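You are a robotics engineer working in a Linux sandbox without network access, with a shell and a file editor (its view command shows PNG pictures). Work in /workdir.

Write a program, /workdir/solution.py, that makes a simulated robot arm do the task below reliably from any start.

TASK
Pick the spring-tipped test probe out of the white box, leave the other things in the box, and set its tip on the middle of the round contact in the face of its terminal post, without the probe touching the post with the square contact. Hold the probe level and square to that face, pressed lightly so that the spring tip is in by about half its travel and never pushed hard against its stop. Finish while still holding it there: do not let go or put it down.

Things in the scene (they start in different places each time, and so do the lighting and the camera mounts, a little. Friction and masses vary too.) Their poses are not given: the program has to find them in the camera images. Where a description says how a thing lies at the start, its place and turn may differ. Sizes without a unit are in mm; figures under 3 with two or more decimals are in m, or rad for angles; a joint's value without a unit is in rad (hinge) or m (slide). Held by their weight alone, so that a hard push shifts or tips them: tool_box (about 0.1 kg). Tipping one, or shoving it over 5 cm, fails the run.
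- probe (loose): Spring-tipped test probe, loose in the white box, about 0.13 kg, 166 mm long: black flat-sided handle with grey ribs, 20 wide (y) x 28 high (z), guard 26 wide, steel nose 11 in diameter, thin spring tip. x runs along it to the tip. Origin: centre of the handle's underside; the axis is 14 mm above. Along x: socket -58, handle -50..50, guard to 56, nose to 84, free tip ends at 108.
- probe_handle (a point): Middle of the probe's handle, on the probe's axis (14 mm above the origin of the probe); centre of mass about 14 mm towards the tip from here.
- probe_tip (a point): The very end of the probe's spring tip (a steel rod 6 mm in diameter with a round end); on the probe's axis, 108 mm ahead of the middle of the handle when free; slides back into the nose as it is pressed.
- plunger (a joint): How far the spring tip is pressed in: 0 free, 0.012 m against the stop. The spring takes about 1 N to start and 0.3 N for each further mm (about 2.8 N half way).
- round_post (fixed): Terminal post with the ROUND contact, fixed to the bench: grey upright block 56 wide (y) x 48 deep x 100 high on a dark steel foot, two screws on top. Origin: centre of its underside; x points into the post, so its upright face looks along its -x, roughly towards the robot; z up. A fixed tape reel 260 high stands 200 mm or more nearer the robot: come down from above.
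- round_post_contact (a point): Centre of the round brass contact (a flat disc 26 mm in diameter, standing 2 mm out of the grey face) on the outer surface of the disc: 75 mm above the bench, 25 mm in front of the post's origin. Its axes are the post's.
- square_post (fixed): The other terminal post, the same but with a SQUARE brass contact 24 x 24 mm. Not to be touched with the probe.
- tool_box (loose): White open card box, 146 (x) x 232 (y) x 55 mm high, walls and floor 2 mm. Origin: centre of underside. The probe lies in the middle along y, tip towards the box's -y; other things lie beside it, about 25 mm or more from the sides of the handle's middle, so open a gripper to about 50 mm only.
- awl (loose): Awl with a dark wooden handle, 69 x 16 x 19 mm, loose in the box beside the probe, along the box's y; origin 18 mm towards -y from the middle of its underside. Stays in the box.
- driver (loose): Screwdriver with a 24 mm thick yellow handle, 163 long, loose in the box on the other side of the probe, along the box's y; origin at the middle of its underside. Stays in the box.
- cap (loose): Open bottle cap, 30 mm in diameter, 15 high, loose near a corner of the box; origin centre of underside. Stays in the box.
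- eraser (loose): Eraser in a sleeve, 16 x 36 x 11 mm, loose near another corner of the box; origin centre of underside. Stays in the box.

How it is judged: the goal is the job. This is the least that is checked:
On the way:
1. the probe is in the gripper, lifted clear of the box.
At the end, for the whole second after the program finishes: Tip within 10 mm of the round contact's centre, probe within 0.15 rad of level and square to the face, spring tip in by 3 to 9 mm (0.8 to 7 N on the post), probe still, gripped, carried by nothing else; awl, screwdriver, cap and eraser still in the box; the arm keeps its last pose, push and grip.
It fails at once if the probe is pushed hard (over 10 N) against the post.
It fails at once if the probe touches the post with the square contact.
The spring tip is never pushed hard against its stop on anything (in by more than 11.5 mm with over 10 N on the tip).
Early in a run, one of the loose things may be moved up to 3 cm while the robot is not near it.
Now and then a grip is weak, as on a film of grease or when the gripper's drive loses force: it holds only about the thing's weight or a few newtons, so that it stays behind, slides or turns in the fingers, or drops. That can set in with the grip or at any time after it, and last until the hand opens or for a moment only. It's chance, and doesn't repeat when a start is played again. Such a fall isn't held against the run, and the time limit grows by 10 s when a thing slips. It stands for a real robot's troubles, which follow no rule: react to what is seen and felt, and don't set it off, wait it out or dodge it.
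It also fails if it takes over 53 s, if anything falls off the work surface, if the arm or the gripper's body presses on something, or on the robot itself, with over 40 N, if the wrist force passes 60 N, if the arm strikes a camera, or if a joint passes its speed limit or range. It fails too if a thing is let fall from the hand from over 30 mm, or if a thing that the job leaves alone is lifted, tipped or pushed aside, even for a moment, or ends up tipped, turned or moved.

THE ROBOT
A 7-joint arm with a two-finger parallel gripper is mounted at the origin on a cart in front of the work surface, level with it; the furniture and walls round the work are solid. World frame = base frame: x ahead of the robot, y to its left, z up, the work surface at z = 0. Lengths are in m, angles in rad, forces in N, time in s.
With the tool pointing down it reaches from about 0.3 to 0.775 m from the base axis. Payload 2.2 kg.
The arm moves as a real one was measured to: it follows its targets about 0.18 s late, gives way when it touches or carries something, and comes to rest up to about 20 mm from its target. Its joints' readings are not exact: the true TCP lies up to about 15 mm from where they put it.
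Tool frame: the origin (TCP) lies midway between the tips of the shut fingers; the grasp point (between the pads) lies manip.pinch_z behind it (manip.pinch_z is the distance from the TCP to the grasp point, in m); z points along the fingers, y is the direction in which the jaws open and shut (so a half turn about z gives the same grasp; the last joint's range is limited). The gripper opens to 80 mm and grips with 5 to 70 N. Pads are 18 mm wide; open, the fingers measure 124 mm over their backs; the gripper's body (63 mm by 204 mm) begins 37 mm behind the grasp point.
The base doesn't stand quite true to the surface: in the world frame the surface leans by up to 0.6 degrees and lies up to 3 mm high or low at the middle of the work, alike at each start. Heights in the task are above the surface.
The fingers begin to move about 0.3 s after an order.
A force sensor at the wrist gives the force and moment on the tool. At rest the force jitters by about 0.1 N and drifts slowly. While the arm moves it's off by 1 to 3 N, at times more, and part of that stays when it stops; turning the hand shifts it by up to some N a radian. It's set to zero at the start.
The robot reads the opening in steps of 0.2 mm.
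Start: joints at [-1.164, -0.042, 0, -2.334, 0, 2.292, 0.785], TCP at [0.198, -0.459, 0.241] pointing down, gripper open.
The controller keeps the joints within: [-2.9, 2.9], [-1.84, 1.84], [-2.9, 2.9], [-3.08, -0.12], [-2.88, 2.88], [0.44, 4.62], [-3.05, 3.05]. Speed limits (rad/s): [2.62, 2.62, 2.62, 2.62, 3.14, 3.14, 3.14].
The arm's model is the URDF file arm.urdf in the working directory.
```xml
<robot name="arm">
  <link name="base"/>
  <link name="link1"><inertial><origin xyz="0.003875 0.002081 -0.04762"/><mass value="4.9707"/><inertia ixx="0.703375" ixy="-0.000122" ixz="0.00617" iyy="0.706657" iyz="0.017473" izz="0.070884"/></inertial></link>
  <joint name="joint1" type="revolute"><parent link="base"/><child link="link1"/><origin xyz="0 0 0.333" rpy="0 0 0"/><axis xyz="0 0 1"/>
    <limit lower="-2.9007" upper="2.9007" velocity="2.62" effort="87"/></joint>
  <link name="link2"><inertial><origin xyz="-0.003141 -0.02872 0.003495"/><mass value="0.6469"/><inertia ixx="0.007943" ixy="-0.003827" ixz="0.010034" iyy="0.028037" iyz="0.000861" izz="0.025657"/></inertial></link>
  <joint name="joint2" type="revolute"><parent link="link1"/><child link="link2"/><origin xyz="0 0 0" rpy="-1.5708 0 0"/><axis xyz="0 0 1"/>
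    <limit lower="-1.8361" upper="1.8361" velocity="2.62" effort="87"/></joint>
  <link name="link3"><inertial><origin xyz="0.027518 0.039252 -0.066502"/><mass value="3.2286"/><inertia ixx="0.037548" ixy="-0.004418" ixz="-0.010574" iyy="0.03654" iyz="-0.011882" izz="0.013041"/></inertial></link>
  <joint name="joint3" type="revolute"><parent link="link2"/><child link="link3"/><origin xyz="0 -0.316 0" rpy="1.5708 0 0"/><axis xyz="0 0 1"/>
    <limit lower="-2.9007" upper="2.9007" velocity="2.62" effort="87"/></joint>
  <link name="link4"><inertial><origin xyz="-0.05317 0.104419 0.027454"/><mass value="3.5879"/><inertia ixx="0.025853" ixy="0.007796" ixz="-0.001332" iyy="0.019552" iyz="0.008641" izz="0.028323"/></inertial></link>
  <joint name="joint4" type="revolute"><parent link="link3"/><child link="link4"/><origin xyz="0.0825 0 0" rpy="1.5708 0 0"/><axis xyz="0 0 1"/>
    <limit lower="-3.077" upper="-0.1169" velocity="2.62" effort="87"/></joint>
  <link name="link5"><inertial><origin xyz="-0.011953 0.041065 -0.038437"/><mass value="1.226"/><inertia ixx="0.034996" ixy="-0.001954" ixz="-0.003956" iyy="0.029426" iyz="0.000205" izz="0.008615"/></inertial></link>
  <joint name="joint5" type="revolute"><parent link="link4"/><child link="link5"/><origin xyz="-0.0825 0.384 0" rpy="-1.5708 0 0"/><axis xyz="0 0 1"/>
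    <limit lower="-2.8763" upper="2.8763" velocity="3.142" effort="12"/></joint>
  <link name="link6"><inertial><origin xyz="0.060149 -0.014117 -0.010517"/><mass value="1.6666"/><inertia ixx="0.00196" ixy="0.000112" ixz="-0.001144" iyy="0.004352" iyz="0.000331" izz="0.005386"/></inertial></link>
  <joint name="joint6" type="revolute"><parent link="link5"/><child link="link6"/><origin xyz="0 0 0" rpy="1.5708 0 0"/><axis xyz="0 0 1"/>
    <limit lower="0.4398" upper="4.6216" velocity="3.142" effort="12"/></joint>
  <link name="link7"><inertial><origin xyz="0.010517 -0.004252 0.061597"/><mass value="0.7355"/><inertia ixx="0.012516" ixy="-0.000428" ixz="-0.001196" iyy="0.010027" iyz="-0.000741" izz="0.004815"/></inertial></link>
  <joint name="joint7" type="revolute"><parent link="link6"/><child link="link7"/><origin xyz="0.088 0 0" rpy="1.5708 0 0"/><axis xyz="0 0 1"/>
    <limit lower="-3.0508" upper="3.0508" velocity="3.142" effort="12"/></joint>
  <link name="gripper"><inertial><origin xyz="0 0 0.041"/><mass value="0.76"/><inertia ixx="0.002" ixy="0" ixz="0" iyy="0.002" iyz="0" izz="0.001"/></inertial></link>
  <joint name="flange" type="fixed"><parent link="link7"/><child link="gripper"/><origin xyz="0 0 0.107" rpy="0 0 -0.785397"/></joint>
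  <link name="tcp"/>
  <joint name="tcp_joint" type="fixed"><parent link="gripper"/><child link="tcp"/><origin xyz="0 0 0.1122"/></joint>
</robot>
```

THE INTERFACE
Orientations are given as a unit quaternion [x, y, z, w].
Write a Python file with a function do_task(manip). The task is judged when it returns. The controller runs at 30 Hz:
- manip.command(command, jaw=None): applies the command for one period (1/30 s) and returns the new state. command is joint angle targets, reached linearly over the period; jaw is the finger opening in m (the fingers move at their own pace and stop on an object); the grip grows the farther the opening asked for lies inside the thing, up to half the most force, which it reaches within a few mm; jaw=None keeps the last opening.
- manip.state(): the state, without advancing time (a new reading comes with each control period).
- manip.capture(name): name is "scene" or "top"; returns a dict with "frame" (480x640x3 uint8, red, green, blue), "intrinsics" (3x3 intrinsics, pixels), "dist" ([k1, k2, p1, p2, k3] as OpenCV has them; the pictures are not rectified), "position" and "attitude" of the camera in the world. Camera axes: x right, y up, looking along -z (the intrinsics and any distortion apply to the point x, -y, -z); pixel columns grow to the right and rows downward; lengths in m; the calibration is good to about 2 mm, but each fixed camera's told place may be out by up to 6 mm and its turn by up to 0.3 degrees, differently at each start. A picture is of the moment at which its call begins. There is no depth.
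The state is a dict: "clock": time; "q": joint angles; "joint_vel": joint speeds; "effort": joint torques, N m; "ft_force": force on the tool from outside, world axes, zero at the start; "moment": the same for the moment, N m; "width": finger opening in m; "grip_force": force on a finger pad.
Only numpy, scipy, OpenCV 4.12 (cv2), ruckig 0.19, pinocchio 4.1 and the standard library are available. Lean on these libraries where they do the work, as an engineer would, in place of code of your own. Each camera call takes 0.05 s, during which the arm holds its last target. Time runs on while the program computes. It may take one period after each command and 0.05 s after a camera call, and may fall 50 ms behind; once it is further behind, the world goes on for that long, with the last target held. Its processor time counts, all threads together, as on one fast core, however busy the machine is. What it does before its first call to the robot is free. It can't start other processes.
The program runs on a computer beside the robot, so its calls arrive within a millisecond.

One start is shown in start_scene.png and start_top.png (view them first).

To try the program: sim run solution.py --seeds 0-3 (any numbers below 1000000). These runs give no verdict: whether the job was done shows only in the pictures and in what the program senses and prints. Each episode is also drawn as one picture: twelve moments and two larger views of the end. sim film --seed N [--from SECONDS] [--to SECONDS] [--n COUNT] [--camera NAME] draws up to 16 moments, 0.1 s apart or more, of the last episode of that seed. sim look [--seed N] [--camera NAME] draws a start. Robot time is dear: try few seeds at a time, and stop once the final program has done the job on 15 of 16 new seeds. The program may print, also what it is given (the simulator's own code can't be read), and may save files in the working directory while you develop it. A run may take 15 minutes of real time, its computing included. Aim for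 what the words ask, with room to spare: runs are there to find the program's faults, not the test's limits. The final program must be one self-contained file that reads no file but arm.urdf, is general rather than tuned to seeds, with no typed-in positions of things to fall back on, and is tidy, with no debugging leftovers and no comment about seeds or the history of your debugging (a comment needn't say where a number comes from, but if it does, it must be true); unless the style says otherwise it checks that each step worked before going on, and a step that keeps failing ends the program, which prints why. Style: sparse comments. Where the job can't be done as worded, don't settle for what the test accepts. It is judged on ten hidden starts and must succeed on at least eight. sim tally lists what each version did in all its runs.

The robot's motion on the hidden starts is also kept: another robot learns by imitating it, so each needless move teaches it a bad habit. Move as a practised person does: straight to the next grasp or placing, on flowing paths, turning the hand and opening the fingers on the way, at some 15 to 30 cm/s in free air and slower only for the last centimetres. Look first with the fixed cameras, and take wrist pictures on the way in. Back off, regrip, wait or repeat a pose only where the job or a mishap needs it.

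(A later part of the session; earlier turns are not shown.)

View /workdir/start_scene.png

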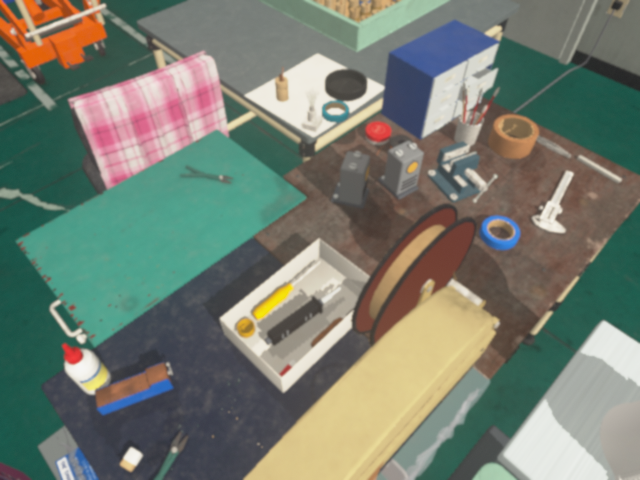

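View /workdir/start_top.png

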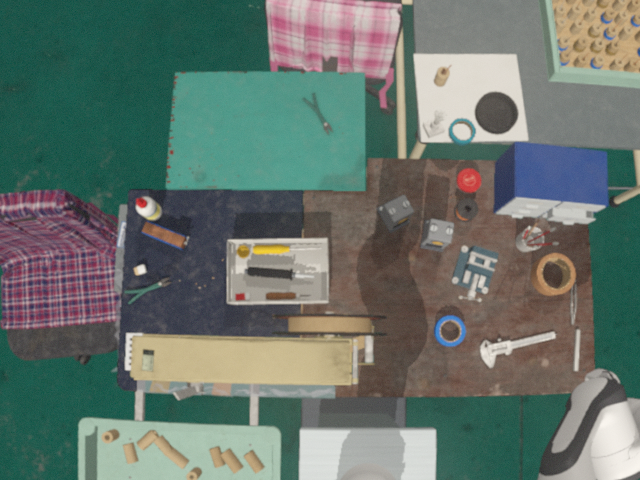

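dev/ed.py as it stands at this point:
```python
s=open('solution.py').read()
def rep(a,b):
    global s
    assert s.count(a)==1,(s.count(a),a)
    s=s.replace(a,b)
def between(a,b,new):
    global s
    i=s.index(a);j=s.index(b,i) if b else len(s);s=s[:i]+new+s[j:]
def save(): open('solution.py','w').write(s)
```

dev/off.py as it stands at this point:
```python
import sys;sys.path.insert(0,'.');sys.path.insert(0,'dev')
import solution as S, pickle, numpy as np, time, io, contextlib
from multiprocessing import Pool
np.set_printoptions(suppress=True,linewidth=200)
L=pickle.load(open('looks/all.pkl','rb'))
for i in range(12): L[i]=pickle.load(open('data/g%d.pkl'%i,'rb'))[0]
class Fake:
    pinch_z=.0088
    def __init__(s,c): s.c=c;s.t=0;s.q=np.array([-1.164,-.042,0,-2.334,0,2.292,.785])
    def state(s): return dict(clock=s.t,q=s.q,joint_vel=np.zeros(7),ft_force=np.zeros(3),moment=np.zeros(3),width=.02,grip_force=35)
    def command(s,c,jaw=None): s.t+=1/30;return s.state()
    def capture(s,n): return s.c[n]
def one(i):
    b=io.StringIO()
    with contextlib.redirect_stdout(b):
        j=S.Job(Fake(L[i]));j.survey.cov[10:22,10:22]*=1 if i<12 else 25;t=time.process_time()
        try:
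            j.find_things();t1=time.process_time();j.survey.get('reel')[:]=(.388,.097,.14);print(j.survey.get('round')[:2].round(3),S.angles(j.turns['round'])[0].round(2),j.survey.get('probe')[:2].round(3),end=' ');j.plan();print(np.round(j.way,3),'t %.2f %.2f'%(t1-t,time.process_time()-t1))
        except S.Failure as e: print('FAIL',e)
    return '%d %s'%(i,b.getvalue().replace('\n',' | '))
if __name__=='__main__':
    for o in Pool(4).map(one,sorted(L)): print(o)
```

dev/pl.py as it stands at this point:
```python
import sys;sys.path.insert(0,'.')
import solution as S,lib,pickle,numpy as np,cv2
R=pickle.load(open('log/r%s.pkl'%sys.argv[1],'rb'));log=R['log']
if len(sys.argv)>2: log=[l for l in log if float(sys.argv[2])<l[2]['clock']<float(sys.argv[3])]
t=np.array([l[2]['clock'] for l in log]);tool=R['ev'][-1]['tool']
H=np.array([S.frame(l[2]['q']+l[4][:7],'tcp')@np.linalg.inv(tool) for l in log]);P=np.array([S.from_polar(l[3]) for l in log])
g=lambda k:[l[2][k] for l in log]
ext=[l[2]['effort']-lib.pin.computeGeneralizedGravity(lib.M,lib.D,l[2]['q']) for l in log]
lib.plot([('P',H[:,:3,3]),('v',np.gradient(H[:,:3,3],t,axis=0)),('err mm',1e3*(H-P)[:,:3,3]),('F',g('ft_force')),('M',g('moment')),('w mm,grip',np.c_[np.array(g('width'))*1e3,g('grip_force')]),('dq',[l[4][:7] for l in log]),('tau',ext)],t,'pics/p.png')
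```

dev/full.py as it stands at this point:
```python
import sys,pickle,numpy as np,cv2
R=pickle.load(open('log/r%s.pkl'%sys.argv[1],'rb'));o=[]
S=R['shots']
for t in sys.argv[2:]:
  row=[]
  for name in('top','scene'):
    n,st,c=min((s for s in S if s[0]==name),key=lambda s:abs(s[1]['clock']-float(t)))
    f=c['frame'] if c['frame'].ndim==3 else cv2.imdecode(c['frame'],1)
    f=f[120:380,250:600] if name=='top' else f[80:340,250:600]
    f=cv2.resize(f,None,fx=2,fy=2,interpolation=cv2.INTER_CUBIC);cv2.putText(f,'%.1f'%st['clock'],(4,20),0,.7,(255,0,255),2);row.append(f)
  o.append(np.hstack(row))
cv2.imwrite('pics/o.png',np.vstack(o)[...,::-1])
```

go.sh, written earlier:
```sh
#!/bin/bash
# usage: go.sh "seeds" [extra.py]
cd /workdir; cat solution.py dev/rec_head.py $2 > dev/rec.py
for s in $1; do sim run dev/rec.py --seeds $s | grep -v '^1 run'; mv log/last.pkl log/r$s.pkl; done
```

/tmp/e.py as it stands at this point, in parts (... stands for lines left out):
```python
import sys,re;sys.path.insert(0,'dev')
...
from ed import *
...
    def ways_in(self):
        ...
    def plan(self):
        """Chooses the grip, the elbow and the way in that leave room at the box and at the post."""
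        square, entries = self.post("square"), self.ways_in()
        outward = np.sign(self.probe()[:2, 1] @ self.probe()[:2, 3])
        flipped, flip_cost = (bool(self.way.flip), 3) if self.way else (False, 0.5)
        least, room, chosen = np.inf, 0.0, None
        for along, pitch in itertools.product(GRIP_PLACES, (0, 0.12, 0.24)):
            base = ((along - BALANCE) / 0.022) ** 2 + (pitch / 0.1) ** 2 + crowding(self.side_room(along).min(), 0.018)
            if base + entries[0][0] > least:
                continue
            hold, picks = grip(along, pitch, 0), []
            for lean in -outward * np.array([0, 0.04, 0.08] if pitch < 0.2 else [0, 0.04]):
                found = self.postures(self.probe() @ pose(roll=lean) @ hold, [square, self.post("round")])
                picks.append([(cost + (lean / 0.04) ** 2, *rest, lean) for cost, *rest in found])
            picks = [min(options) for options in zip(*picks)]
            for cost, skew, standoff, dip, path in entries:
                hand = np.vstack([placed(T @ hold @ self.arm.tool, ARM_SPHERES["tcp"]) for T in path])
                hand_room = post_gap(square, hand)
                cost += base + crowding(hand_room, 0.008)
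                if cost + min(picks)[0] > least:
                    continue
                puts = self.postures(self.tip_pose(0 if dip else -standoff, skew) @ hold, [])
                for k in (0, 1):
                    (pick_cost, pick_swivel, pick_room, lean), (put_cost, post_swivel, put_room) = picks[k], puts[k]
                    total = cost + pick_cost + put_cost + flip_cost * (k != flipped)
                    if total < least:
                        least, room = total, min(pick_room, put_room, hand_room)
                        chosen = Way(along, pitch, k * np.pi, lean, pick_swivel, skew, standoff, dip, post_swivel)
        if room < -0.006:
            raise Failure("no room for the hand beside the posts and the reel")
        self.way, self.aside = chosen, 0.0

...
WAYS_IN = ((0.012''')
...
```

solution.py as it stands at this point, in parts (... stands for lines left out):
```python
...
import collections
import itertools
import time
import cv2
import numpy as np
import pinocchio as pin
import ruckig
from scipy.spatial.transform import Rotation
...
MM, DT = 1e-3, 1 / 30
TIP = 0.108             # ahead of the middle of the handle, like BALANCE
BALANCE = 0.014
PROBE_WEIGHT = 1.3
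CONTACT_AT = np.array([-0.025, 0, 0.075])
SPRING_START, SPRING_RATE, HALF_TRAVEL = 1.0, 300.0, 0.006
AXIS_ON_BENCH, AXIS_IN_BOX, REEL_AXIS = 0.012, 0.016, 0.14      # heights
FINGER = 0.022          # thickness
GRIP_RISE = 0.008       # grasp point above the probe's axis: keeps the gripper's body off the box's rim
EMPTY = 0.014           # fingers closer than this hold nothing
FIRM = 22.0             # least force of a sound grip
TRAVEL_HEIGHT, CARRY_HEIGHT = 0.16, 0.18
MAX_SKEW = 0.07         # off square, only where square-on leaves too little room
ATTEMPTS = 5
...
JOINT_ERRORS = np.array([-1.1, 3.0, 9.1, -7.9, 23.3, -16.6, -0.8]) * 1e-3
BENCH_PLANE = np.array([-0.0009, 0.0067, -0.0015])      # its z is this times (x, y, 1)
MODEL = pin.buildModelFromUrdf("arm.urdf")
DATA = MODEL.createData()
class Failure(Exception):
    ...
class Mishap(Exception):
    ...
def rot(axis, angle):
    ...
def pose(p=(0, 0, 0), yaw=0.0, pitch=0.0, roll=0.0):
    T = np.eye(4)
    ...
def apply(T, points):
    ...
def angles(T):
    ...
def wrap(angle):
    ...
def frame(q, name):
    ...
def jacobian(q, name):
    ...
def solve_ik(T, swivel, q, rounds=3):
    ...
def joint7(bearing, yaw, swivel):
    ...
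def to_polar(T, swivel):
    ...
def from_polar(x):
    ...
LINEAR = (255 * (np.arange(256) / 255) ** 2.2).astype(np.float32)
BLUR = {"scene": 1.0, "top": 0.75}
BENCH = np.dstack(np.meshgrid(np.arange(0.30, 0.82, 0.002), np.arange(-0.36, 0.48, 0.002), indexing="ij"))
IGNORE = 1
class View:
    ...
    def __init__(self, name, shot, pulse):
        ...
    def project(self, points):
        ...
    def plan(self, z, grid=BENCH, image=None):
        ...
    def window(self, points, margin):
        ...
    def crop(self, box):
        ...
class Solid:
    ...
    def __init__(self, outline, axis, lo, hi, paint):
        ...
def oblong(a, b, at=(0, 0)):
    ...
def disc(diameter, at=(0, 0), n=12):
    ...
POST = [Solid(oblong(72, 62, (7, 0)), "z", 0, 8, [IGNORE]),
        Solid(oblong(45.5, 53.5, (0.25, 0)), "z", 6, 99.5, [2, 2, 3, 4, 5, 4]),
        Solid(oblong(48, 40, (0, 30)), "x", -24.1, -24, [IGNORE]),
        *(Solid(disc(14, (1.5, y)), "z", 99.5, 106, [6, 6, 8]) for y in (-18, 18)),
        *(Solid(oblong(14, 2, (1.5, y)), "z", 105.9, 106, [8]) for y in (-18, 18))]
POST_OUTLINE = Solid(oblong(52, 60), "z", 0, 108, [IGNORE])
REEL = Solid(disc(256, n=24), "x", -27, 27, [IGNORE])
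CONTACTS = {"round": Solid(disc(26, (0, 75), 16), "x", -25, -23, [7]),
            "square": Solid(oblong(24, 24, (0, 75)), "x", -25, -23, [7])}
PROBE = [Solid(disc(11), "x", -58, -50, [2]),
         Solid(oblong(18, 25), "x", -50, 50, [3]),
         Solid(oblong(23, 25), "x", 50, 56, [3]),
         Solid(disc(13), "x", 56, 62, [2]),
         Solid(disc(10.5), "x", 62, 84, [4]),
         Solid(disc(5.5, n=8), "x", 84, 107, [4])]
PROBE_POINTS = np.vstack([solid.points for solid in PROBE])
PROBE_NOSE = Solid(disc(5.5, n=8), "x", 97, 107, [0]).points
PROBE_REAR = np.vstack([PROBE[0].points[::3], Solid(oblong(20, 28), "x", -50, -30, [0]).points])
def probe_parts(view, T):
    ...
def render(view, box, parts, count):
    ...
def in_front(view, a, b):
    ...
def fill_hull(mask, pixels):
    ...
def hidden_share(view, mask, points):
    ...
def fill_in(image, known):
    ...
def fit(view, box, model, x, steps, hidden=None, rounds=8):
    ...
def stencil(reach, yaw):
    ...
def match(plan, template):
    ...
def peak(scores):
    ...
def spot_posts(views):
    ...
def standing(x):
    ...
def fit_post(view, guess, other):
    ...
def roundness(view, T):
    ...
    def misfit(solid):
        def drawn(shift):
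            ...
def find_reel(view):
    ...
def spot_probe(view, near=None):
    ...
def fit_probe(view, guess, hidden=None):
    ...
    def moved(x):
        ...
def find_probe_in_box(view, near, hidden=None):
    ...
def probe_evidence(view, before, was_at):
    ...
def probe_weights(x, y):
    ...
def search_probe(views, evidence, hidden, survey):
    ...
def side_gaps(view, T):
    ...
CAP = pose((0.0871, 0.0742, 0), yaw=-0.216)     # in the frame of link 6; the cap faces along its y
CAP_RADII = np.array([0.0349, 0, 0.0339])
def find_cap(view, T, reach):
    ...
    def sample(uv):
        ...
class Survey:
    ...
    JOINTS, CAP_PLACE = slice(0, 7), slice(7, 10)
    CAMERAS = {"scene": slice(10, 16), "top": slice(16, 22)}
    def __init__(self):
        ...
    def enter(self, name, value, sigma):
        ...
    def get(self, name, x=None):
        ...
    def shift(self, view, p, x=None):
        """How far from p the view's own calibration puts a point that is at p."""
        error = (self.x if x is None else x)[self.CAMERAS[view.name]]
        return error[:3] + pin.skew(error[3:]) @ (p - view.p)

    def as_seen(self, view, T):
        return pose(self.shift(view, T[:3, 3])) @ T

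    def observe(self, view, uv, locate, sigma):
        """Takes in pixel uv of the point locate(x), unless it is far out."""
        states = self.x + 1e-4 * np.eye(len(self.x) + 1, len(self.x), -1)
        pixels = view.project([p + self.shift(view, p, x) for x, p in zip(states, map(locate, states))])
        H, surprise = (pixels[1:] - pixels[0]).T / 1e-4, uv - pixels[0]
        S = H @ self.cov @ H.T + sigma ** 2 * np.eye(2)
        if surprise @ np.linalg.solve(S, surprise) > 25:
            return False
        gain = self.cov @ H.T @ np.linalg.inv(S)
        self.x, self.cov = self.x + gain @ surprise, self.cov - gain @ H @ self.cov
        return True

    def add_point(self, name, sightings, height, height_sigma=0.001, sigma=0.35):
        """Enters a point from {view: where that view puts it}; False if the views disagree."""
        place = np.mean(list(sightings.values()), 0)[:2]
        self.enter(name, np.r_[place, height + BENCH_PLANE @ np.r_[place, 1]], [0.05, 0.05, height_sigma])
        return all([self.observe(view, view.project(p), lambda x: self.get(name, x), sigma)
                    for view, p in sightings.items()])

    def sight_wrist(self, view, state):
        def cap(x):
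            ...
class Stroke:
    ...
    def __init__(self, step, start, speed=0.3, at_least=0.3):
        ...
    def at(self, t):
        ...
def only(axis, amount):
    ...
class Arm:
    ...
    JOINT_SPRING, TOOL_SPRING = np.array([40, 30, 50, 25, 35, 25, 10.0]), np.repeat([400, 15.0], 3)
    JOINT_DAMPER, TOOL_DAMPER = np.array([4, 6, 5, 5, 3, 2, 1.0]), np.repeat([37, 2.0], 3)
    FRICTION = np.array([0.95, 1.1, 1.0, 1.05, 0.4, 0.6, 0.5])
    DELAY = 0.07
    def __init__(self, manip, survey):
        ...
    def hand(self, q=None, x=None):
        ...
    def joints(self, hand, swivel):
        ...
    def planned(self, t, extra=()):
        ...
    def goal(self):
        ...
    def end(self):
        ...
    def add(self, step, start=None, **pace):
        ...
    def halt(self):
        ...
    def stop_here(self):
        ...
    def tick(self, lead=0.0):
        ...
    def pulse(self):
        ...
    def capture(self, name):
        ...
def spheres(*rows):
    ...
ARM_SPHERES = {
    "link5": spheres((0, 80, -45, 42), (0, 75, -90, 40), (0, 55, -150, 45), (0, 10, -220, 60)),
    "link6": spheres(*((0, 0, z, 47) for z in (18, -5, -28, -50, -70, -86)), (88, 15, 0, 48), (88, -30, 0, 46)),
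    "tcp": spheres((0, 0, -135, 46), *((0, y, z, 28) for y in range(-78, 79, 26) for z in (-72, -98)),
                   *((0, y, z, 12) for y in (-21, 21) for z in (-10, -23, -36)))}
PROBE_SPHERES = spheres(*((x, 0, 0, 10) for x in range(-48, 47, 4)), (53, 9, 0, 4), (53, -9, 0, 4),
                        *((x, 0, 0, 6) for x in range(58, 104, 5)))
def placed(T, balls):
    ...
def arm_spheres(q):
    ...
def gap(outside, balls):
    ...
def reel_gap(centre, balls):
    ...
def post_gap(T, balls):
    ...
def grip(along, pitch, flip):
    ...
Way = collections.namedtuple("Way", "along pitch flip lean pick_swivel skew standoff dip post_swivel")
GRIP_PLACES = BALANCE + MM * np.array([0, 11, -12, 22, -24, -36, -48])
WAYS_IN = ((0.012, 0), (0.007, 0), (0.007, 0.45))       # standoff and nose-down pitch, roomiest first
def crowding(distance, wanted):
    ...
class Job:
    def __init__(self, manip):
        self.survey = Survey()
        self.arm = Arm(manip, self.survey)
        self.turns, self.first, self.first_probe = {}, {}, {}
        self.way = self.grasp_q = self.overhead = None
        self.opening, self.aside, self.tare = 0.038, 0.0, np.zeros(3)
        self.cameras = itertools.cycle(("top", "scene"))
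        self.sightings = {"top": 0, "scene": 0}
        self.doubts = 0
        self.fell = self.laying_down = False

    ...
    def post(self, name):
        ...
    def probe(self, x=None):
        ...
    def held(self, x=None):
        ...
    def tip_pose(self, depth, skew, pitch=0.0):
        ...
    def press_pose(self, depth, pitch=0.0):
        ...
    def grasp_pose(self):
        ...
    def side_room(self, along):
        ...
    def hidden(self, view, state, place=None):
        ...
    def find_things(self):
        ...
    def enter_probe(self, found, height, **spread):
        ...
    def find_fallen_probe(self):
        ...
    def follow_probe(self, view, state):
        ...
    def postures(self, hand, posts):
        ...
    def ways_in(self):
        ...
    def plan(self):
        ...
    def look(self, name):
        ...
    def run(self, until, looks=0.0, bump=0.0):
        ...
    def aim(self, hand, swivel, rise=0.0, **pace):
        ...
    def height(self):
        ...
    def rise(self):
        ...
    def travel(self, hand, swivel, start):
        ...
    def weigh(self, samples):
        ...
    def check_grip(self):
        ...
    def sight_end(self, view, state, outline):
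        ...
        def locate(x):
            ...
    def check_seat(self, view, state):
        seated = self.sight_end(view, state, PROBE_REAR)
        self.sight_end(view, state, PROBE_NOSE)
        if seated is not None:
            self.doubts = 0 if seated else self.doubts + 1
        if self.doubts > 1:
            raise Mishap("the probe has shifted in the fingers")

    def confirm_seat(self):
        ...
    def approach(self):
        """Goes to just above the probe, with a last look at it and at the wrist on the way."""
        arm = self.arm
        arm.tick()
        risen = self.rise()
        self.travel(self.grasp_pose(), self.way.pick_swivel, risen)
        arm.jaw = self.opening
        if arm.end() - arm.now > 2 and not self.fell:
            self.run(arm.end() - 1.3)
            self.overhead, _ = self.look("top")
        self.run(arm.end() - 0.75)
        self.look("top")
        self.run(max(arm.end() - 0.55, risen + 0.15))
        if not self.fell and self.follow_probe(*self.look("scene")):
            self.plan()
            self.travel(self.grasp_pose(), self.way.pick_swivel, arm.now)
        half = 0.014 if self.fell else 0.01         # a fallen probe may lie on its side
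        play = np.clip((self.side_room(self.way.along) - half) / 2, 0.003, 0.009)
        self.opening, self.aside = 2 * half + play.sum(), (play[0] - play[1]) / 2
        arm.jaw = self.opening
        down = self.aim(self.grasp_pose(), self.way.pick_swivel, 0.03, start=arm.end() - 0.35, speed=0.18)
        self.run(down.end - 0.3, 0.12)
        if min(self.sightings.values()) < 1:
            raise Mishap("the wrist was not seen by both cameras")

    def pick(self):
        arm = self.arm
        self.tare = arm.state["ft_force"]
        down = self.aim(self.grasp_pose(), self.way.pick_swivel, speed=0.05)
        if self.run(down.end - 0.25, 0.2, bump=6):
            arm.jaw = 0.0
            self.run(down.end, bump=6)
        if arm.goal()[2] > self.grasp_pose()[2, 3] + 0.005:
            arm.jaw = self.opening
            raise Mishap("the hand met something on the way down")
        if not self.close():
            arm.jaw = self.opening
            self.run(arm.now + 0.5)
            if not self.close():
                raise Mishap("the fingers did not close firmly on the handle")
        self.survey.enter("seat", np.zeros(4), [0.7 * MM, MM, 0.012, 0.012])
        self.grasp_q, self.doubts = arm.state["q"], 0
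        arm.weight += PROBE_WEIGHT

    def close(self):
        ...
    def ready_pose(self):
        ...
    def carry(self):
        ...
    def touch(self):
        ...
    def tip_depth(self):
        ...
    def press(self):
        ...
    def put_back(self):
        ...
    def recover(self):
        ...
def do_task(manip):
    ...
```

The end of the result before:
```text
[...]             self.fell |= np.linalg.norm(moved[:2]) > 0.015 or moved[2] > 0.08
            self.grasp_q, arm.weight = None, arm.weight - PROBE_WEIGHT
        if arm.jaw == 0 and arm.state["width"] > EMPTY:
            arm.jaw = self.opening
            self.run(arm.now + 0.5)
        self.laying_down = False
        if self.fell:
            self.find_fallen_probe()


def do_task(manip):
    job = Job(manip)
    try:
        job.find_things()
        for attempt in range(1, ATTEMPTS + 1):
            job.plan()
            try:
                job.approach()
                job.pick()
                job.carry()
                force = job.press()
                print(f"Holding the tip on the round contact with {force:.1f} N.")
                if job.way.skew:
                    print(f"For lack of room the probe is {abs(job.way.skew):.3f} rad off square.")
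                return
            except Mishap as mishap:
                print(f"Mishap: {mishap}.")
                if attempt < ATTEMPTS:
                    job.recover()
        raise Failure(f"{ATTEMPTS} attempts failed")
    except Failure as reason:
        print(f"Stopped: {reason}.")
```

```bash
cd /workdir && cat > /tmp/e.py <<'E'
import sys,re;sys.path.insert(0,'dev')
from ed import *
rep('''    def observe(self, view, uv, locate, sigma):
        """Takes in pixel uv of the point locate(x), unless it is far out."""''','''    def observe(self, view, uv, locate, sigma, gate=5):
        """Takes in pixel uv of the point locate(x), unless it is over `gate` deviations out."""''')
rep("surprise) > 25:","surprise) > gate ** 2:")
rep("lambda x: self.get(name, x), sigma)","lambda x: self.get(name, x), sigma, gate=10)")
save()
E
python3 /tmp/e.py; python3 dev/off.py | grep -E "^(54|76) "; cat > dev/x_say.py <<'E'

_pl=Job.plan
def _p(j): _pl(j);print('plan',np.round(j.way,3))
Job.plan=_p
_to=Job.touch
def _t(j): f=_to(j);print('face %.1f'%(f*1e3),'seat',j.survey.get('seat').round(4));return f
Job.touch=_t
E
cat dev/x_a.py dev/x_say.py > dev/x_tmp.py; dev/go.sh 46 dev/x_tmp.py; cat dev/x_check.py dev/x_say.py > dev/x_tmp.py; dev/go.sh "32 30 76" dev/x_tmp.py
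```

```text
54 [ 0.661 -0.079] -0.15 [0.581 0.238] [ 0.036  0.     0.    -0.     0.     0.     0.012  0.     0.   ] t 0.39 0.02 | 
76 [0.588 0.012] 0.28 [0.59  0.229] [ 0.025  0.     0.    -0.     0.     0.     0.012  0.     0.9  ] t 0.39 0.08 | 
seed 46: ran (30.26 s, 1.79 s of it while the program computed)
  peaks (forces smoothed over 0.04 s; joint_speed as a share of its limit): {'wrist_N': 16.38, 'joint_speed': 0.66}
  printed:
    plan [ 0.014  0.     0.    -0.     0.     0.     0.012  0.     0.   ]
    Mishap: the grip went weak.
    Mishap: the probe slipped out of the fingers.
    plan [0.014 0.    0.    0.    0.    0.    0.012 0.    0.   ]
    Mishap: the hand met something on the way down.
    plan [0.014 0.    0.    0.    0.    0.    0.012 0.    0.   ]
    Mishap: the hand met something on the way down.
    plan [0.014 0.    0.    0.    0.    0.    0.012 0.    0.   ]
    Mishap: the hand met something on the way down.
    plan [0.014 0.    0.    0.    0.    0.    0.012 0.    0.   ]
    Mishap: the hand met something on the way down.
    Stopped: 5 attempts failed.
seed 46 drawn, picture: /workdir/pics/film_47_46.png
seed 32: ran (12.77 s, 0.52 s of it while the program computed)
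  peaks (forces smoothed over 0.04 s; joint_speed as a share of its limit): {'wrist_N': 3.65, 'joint_speed': 0.72}
  printed:
    plan [ 0.036  0.12   0.    -0.     0.     0.     0.007  0.45  -0.6  ]
    face 0.6 seat [-0.0002 -0.0001 -0.0048 -0.0003]
    Holding the tip on the round contact with 3.2 N.
seed 32 drawn, picture: /workdir/pics/film_48_32.png
seed 30: ran (19.22 s, 0.56 s of it while the program computed)
  peaks (forces smoothed over 0.04 s; joint_speed as a share of its limit): {'wrist_N': 2.86, 'joint_speed': 0.68}
  printed:
    plan [-0.022  0.     0.    -0.    -0.3   -0.07   0.007  0.    -0.3  ]
    face -0.7 seat [ 0.0001  0.0001 -0.0012  0.0002]
    Holding the tip on the round contact with 2.7 N.
    For lack of room the probe is 0.070 rad off square.
    AIM ERROR mm: y 1.8 z -1.5 side 1.0
seed 30 drawn, picture: /workdir/pics/film_49_30.png
seed 76: ran (18.21 s, 0.59 s of it while the program computed)
  peaks (forces smoothed over 0.04 s; joint_speed as a share of its limit): {'wrist_N': 12.58, 'joint_speed': 0.52}
  printed:
    plan [ 0.025  0.12   0.    -0.     0.     0.07   0.012  0.     0.9  ]
    face -0.3 seat [-0.0002 -0.     -0.0063 -0.0028]
    Holding the tip on the round contact with 2.9 N.
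    For lack of room the probe is 0.070 rad off square.
    AIM ERROR mm: y -7.6 z -1.2 side 1.0
seed 76 drawn, picture: /workdir/pics/film_50_76.png
```

```bash
cd /workdir && python3 dev/pl.py 76 7 18; cp pics/p.png pics/p76.png; python3 dev/pl.py 46 9 16; python3 dev/full.py 46 9.6 12.5
```

View /workdir/pics/p76.png

View /workdir/pics/o.png

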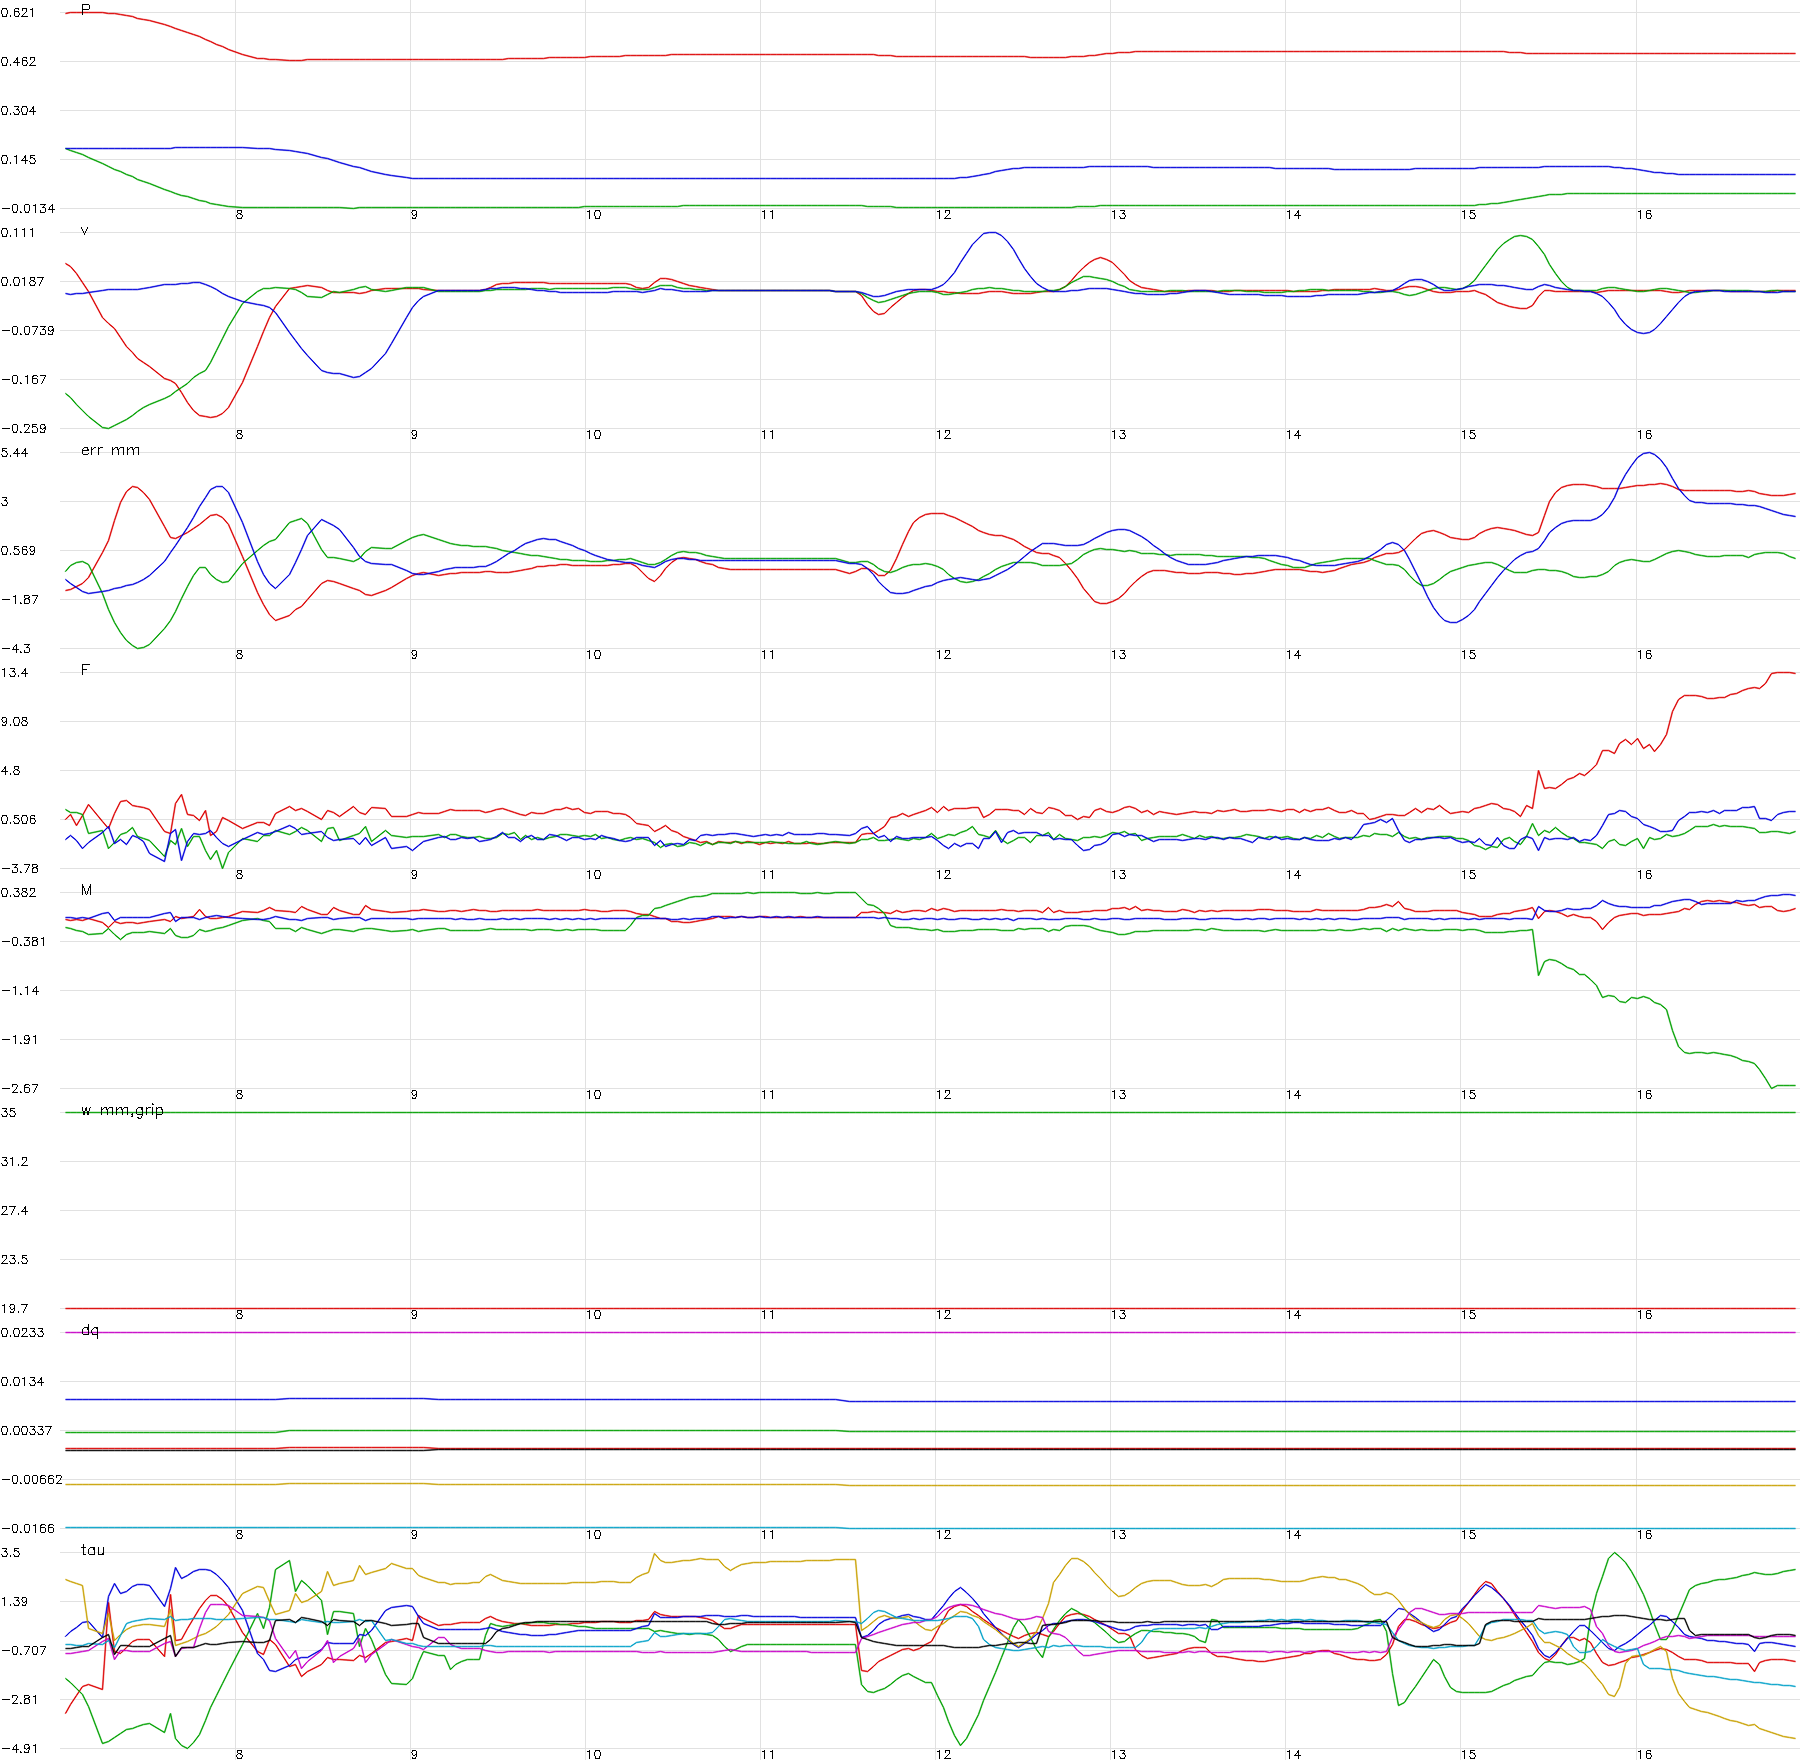

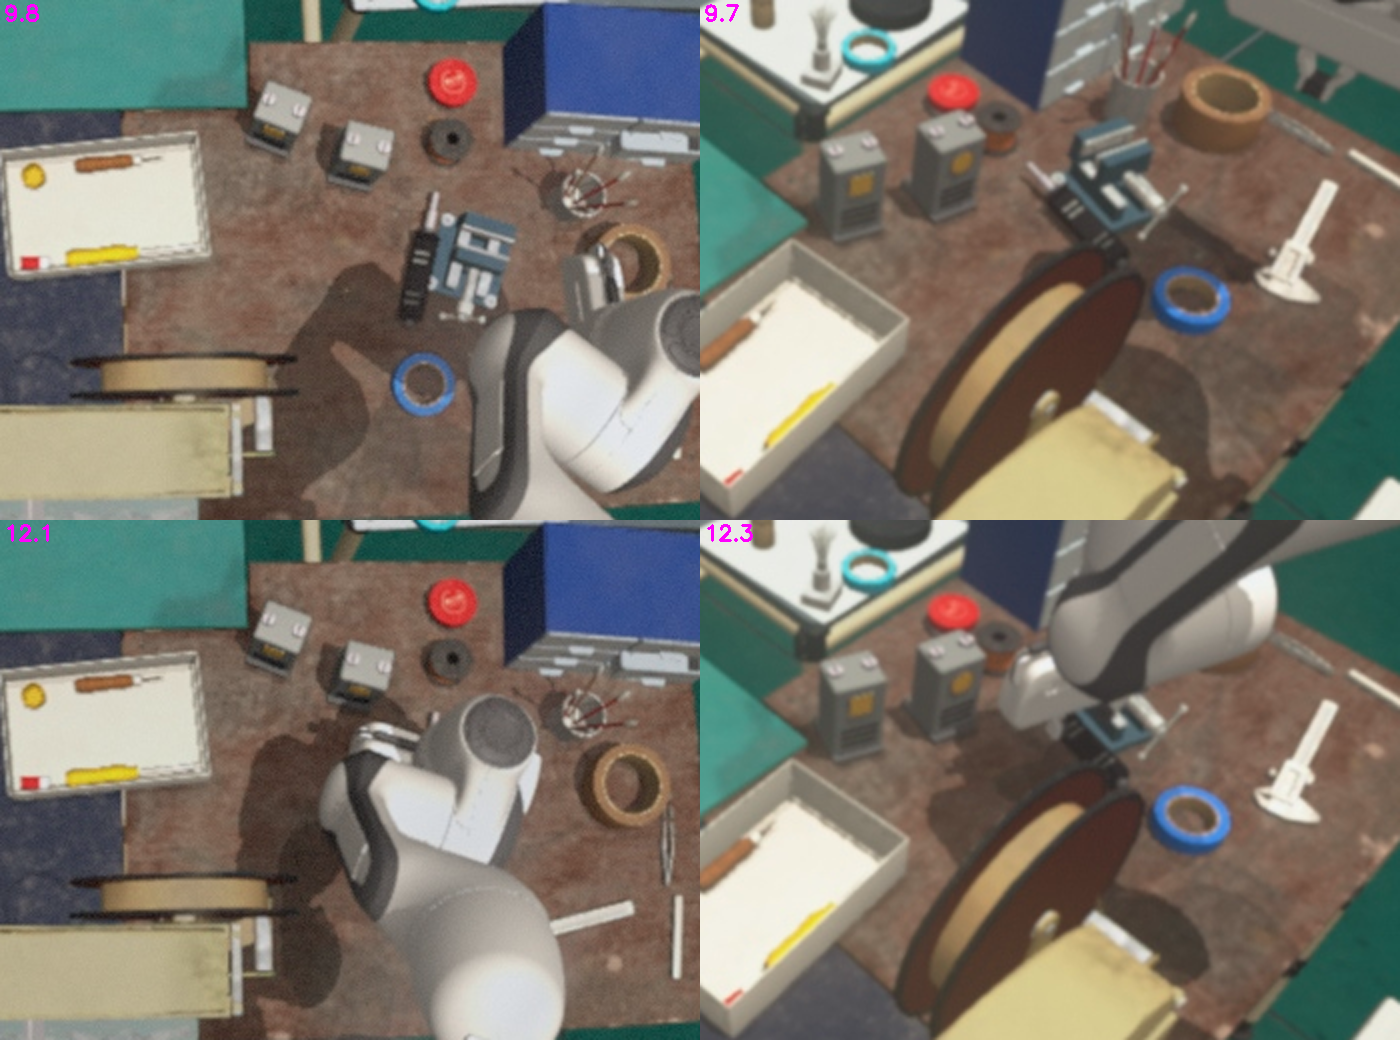

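```bash
cd /workdir && cat > /tmp/e.py <<'E'
import sys,re;sys.path.insert(0,'dev')
from ed import *
rep('''        self.doubts = 0
        self.fell''','''        self.doubts, self.bumps = 0, []
        self.fell''')
rep('''            if base + entries[0][0] > least:
''','''            base += sum(crowding(np.linalg.norm(apply(self.probe(), (along, 0, 0))[:2] - p), 0.04) for p in self.bumps)
            if base + entries[0][0] > least:
''')
rep('''        self.run(down.end - 0.3, 0.12)
        if min(''','''        self.run(down.start + 0.35, 0.12)
        self.tare = arm.state["ft_force"]
        if not self.run(down.end - 0.3, 0.12, bump=7):
            raise self.blocked()
        if min(''')
rep('''            arm.jaw = self.opening
            raise Mishap("the hand met something on the way down")
''','''            raise self.blocked()
''')
rep('''    def pick(self):
''','''    def blocked(self):
        """Notes the place, so that the next grip goes elsewhere on the handle."""
        self.arm.jaw = self.opening
        self.bumps.append(self.grasp_pose()[:2, 3])
        return Mishap("the hand met something on the way down")

    def pick(self):
''')
save()
E
python3 /tmp/e.py; cat dev/x_a.py dev/x_say.py > dev/x_tmp.py; dev/go.sh 46 dev/x_tmp.py
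cat > dev/x_tmp.py <<'E'
# fingers eased at the press, with the force reading masked: emulates a greasy grip
_ph=[0]
_to0=Job.touch
def _t0(j):
    f=_to0(j)
    if _ph[0]==0: _ph[0]=1
    return f
Job.touch=_t0
def _hook(s,jaw):
    if _ph[0]==1:
        if jaw and jaw>.03: _ph[0]=2
        else: return .01995
    return jaw
_cg=Job.check_grip
def _c(j):
    if _ph[0]==1: j.arm.state=dict(j.arm.state,grip_force=35.)
    _cg(j)
Job.check_grip=_c
E
cat dev/x_say.py >> dev/x_tmp.py;  dev/go.sh 47 dev/x_tmp.py
```

```text
seed 46: ran (29.98 s, 1.93 s of it while the program computed)
  peaks (forces smoothed over 0.04 s; joint_speed as a share of its limit): {'wrist_N': 33.39, 'joint_speed': 0.66}
  printed:
    plan [ 0.014  0.     0.    -0.     0.     0.     0.012  0.     0.   ]
    Mishap: the grip went weak.
    Mishap: the probe slipped out of the fingers.
    plan [0.014 0.    0.    0.    0.    0.    0.012 0.    0.   ]
    Mishap: the hand met something on the way down.
    plan [-0.022  0.     0.     0.     0.     0.     0.012  0.     0.3  ]
    Mishap: the hand met something on the way down.
    plan [0.036 0.    0.    0.    0.    0.    0.012 0.    0.   ]
    Mishap: the hand met something on the way down.
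    plan [-0.034  0.     0.     0.     0.     0.     0.012  0.     0.6  ]
    Mishap: the hand met something on the way down.
    Stopped: 5 attempts failed.
seed 46 drawn, picture: /workdir/pics/film_51_46.png
seed 47: ran (12.64 s, 0.42 s of it while the program computed)
  peaks (forces smoothed over 0.04 s; joint_speed as a share of its limit): {'wrist_N': 3.09, 'joint_speed': 0.58}
  printed:
    plan [ 0.014  0.     0.    -0.    -0.3    0.     0.012  0.     0.   ]
    face 0.5 seat [-0.0002  0.0001 -0.0038  0.0009]
    Holding the tip on the round contact with 2.8 N.
seed 47 drawn, picture: /workdir/pics/film_52_47.png
```

```bash
cd /workdir && python3 dev/pl.py 46 9 30; cp pics/p.png pics/p76.png; python3 dev/pl.py 47 8 13;python3 dev/full.py 46 9.6 20 26
```

View /workdir/pics/p76.png

```bash
cd /workdir && python3 -c "
import pickle;R=pickle.load(open('log/r47.pkl','rb'))
for l in R['log'][-50::4]: print(round(l[2]['clock'],2),l[1],l[2]['width'],l[2]['grip_force'],l[2]['ft_force'].round(1))"
```

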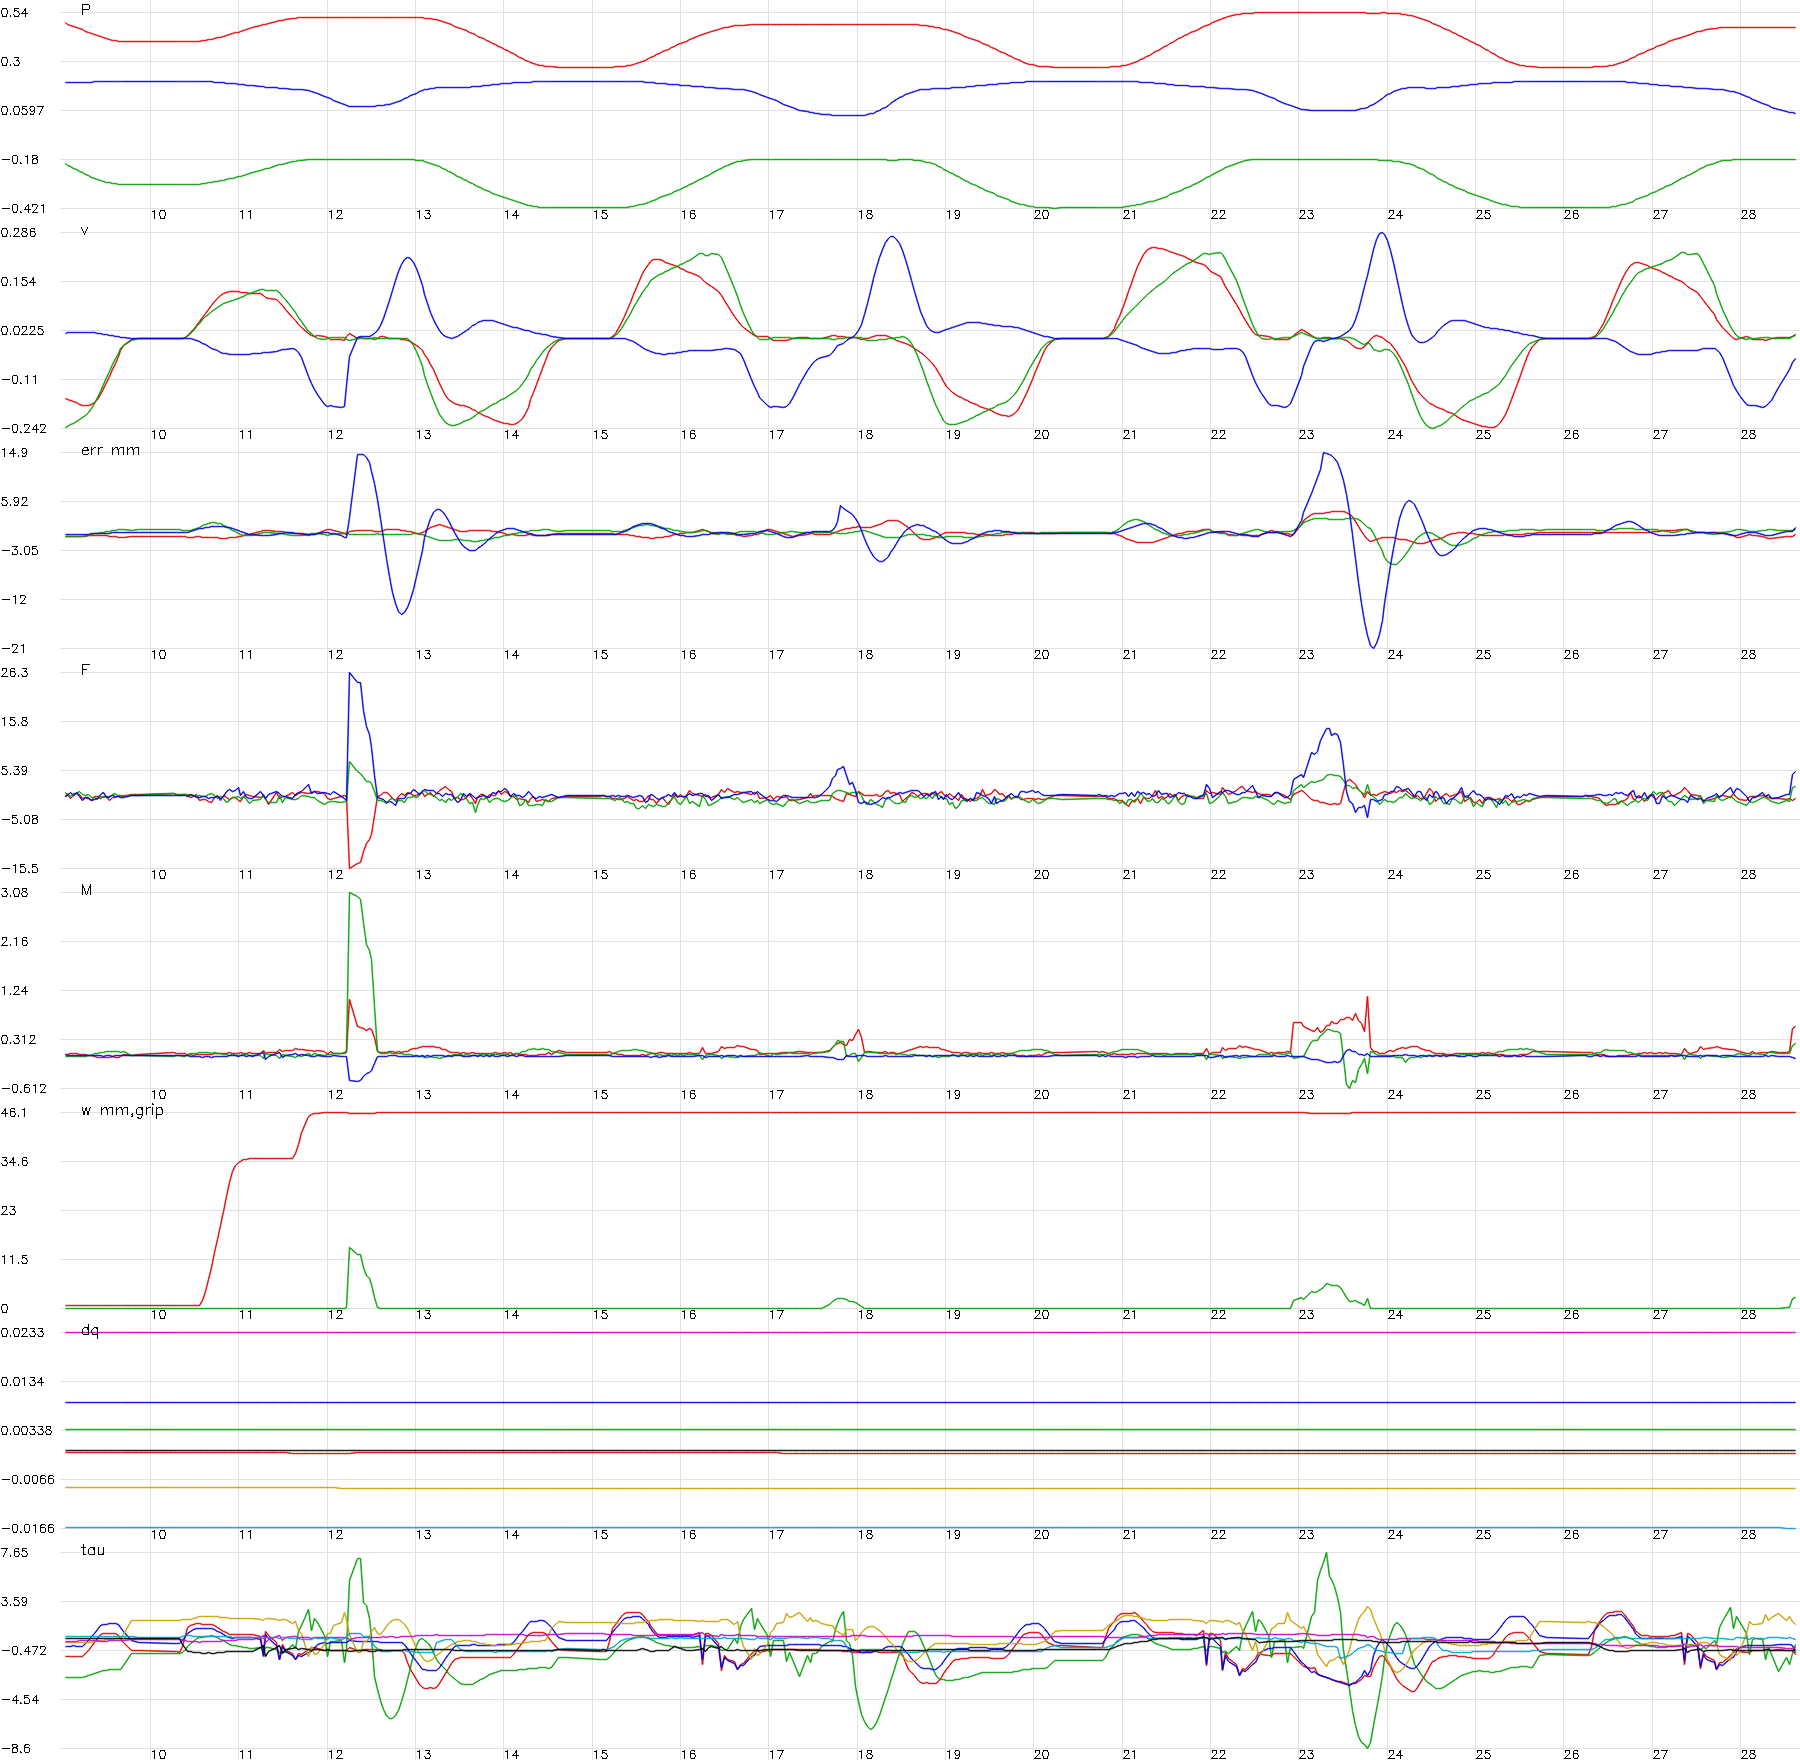

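```text
9.66 0.0 0.01968 34.95333909988403 [ 1.8  1.3 -1.7]
9.79 0.0 0.01968 34.95347857475281 [ 1.8  1.  -1.8]
9.93 0.0 0.01968 34.953373074531555 [ 1.9  1.  -1.9]
10.06 0.0 0.01968 34.953619837760925 [ 1.6  1.2 -1.8]
10.19 0.01995 0.01968 34.95408117771149 [ 0.9  0.9 -1.6]
10.32 0.01995 0.01968 34.95372176170349 [ 0.4  1.  -2.3]
10.46 0.01995 0.01968 34.95329797267914 [-0.4  1.  -1.4]
10.59 0.01995 0.01968 34.95385408401489 [-0.6  0.6 -1.3]
10.72 0.01995 0.01992 3.6950378492474556 [-0.8  0.8 -1.3]
10.86 0.01995 0.01992 3.411560207605362 [-0.9  0.8 -1.3]
10.99 0.01995 0.01992 3.4186747670173645 [-0.7  0.8 -1.4]
11.12 0.01995 0.01992 3.427779860794544 [-0.9  0.7 -1.6]
11.26 0.01995 0.01992 3.4621242061257362 [-1.   0.6 -1.6]
```

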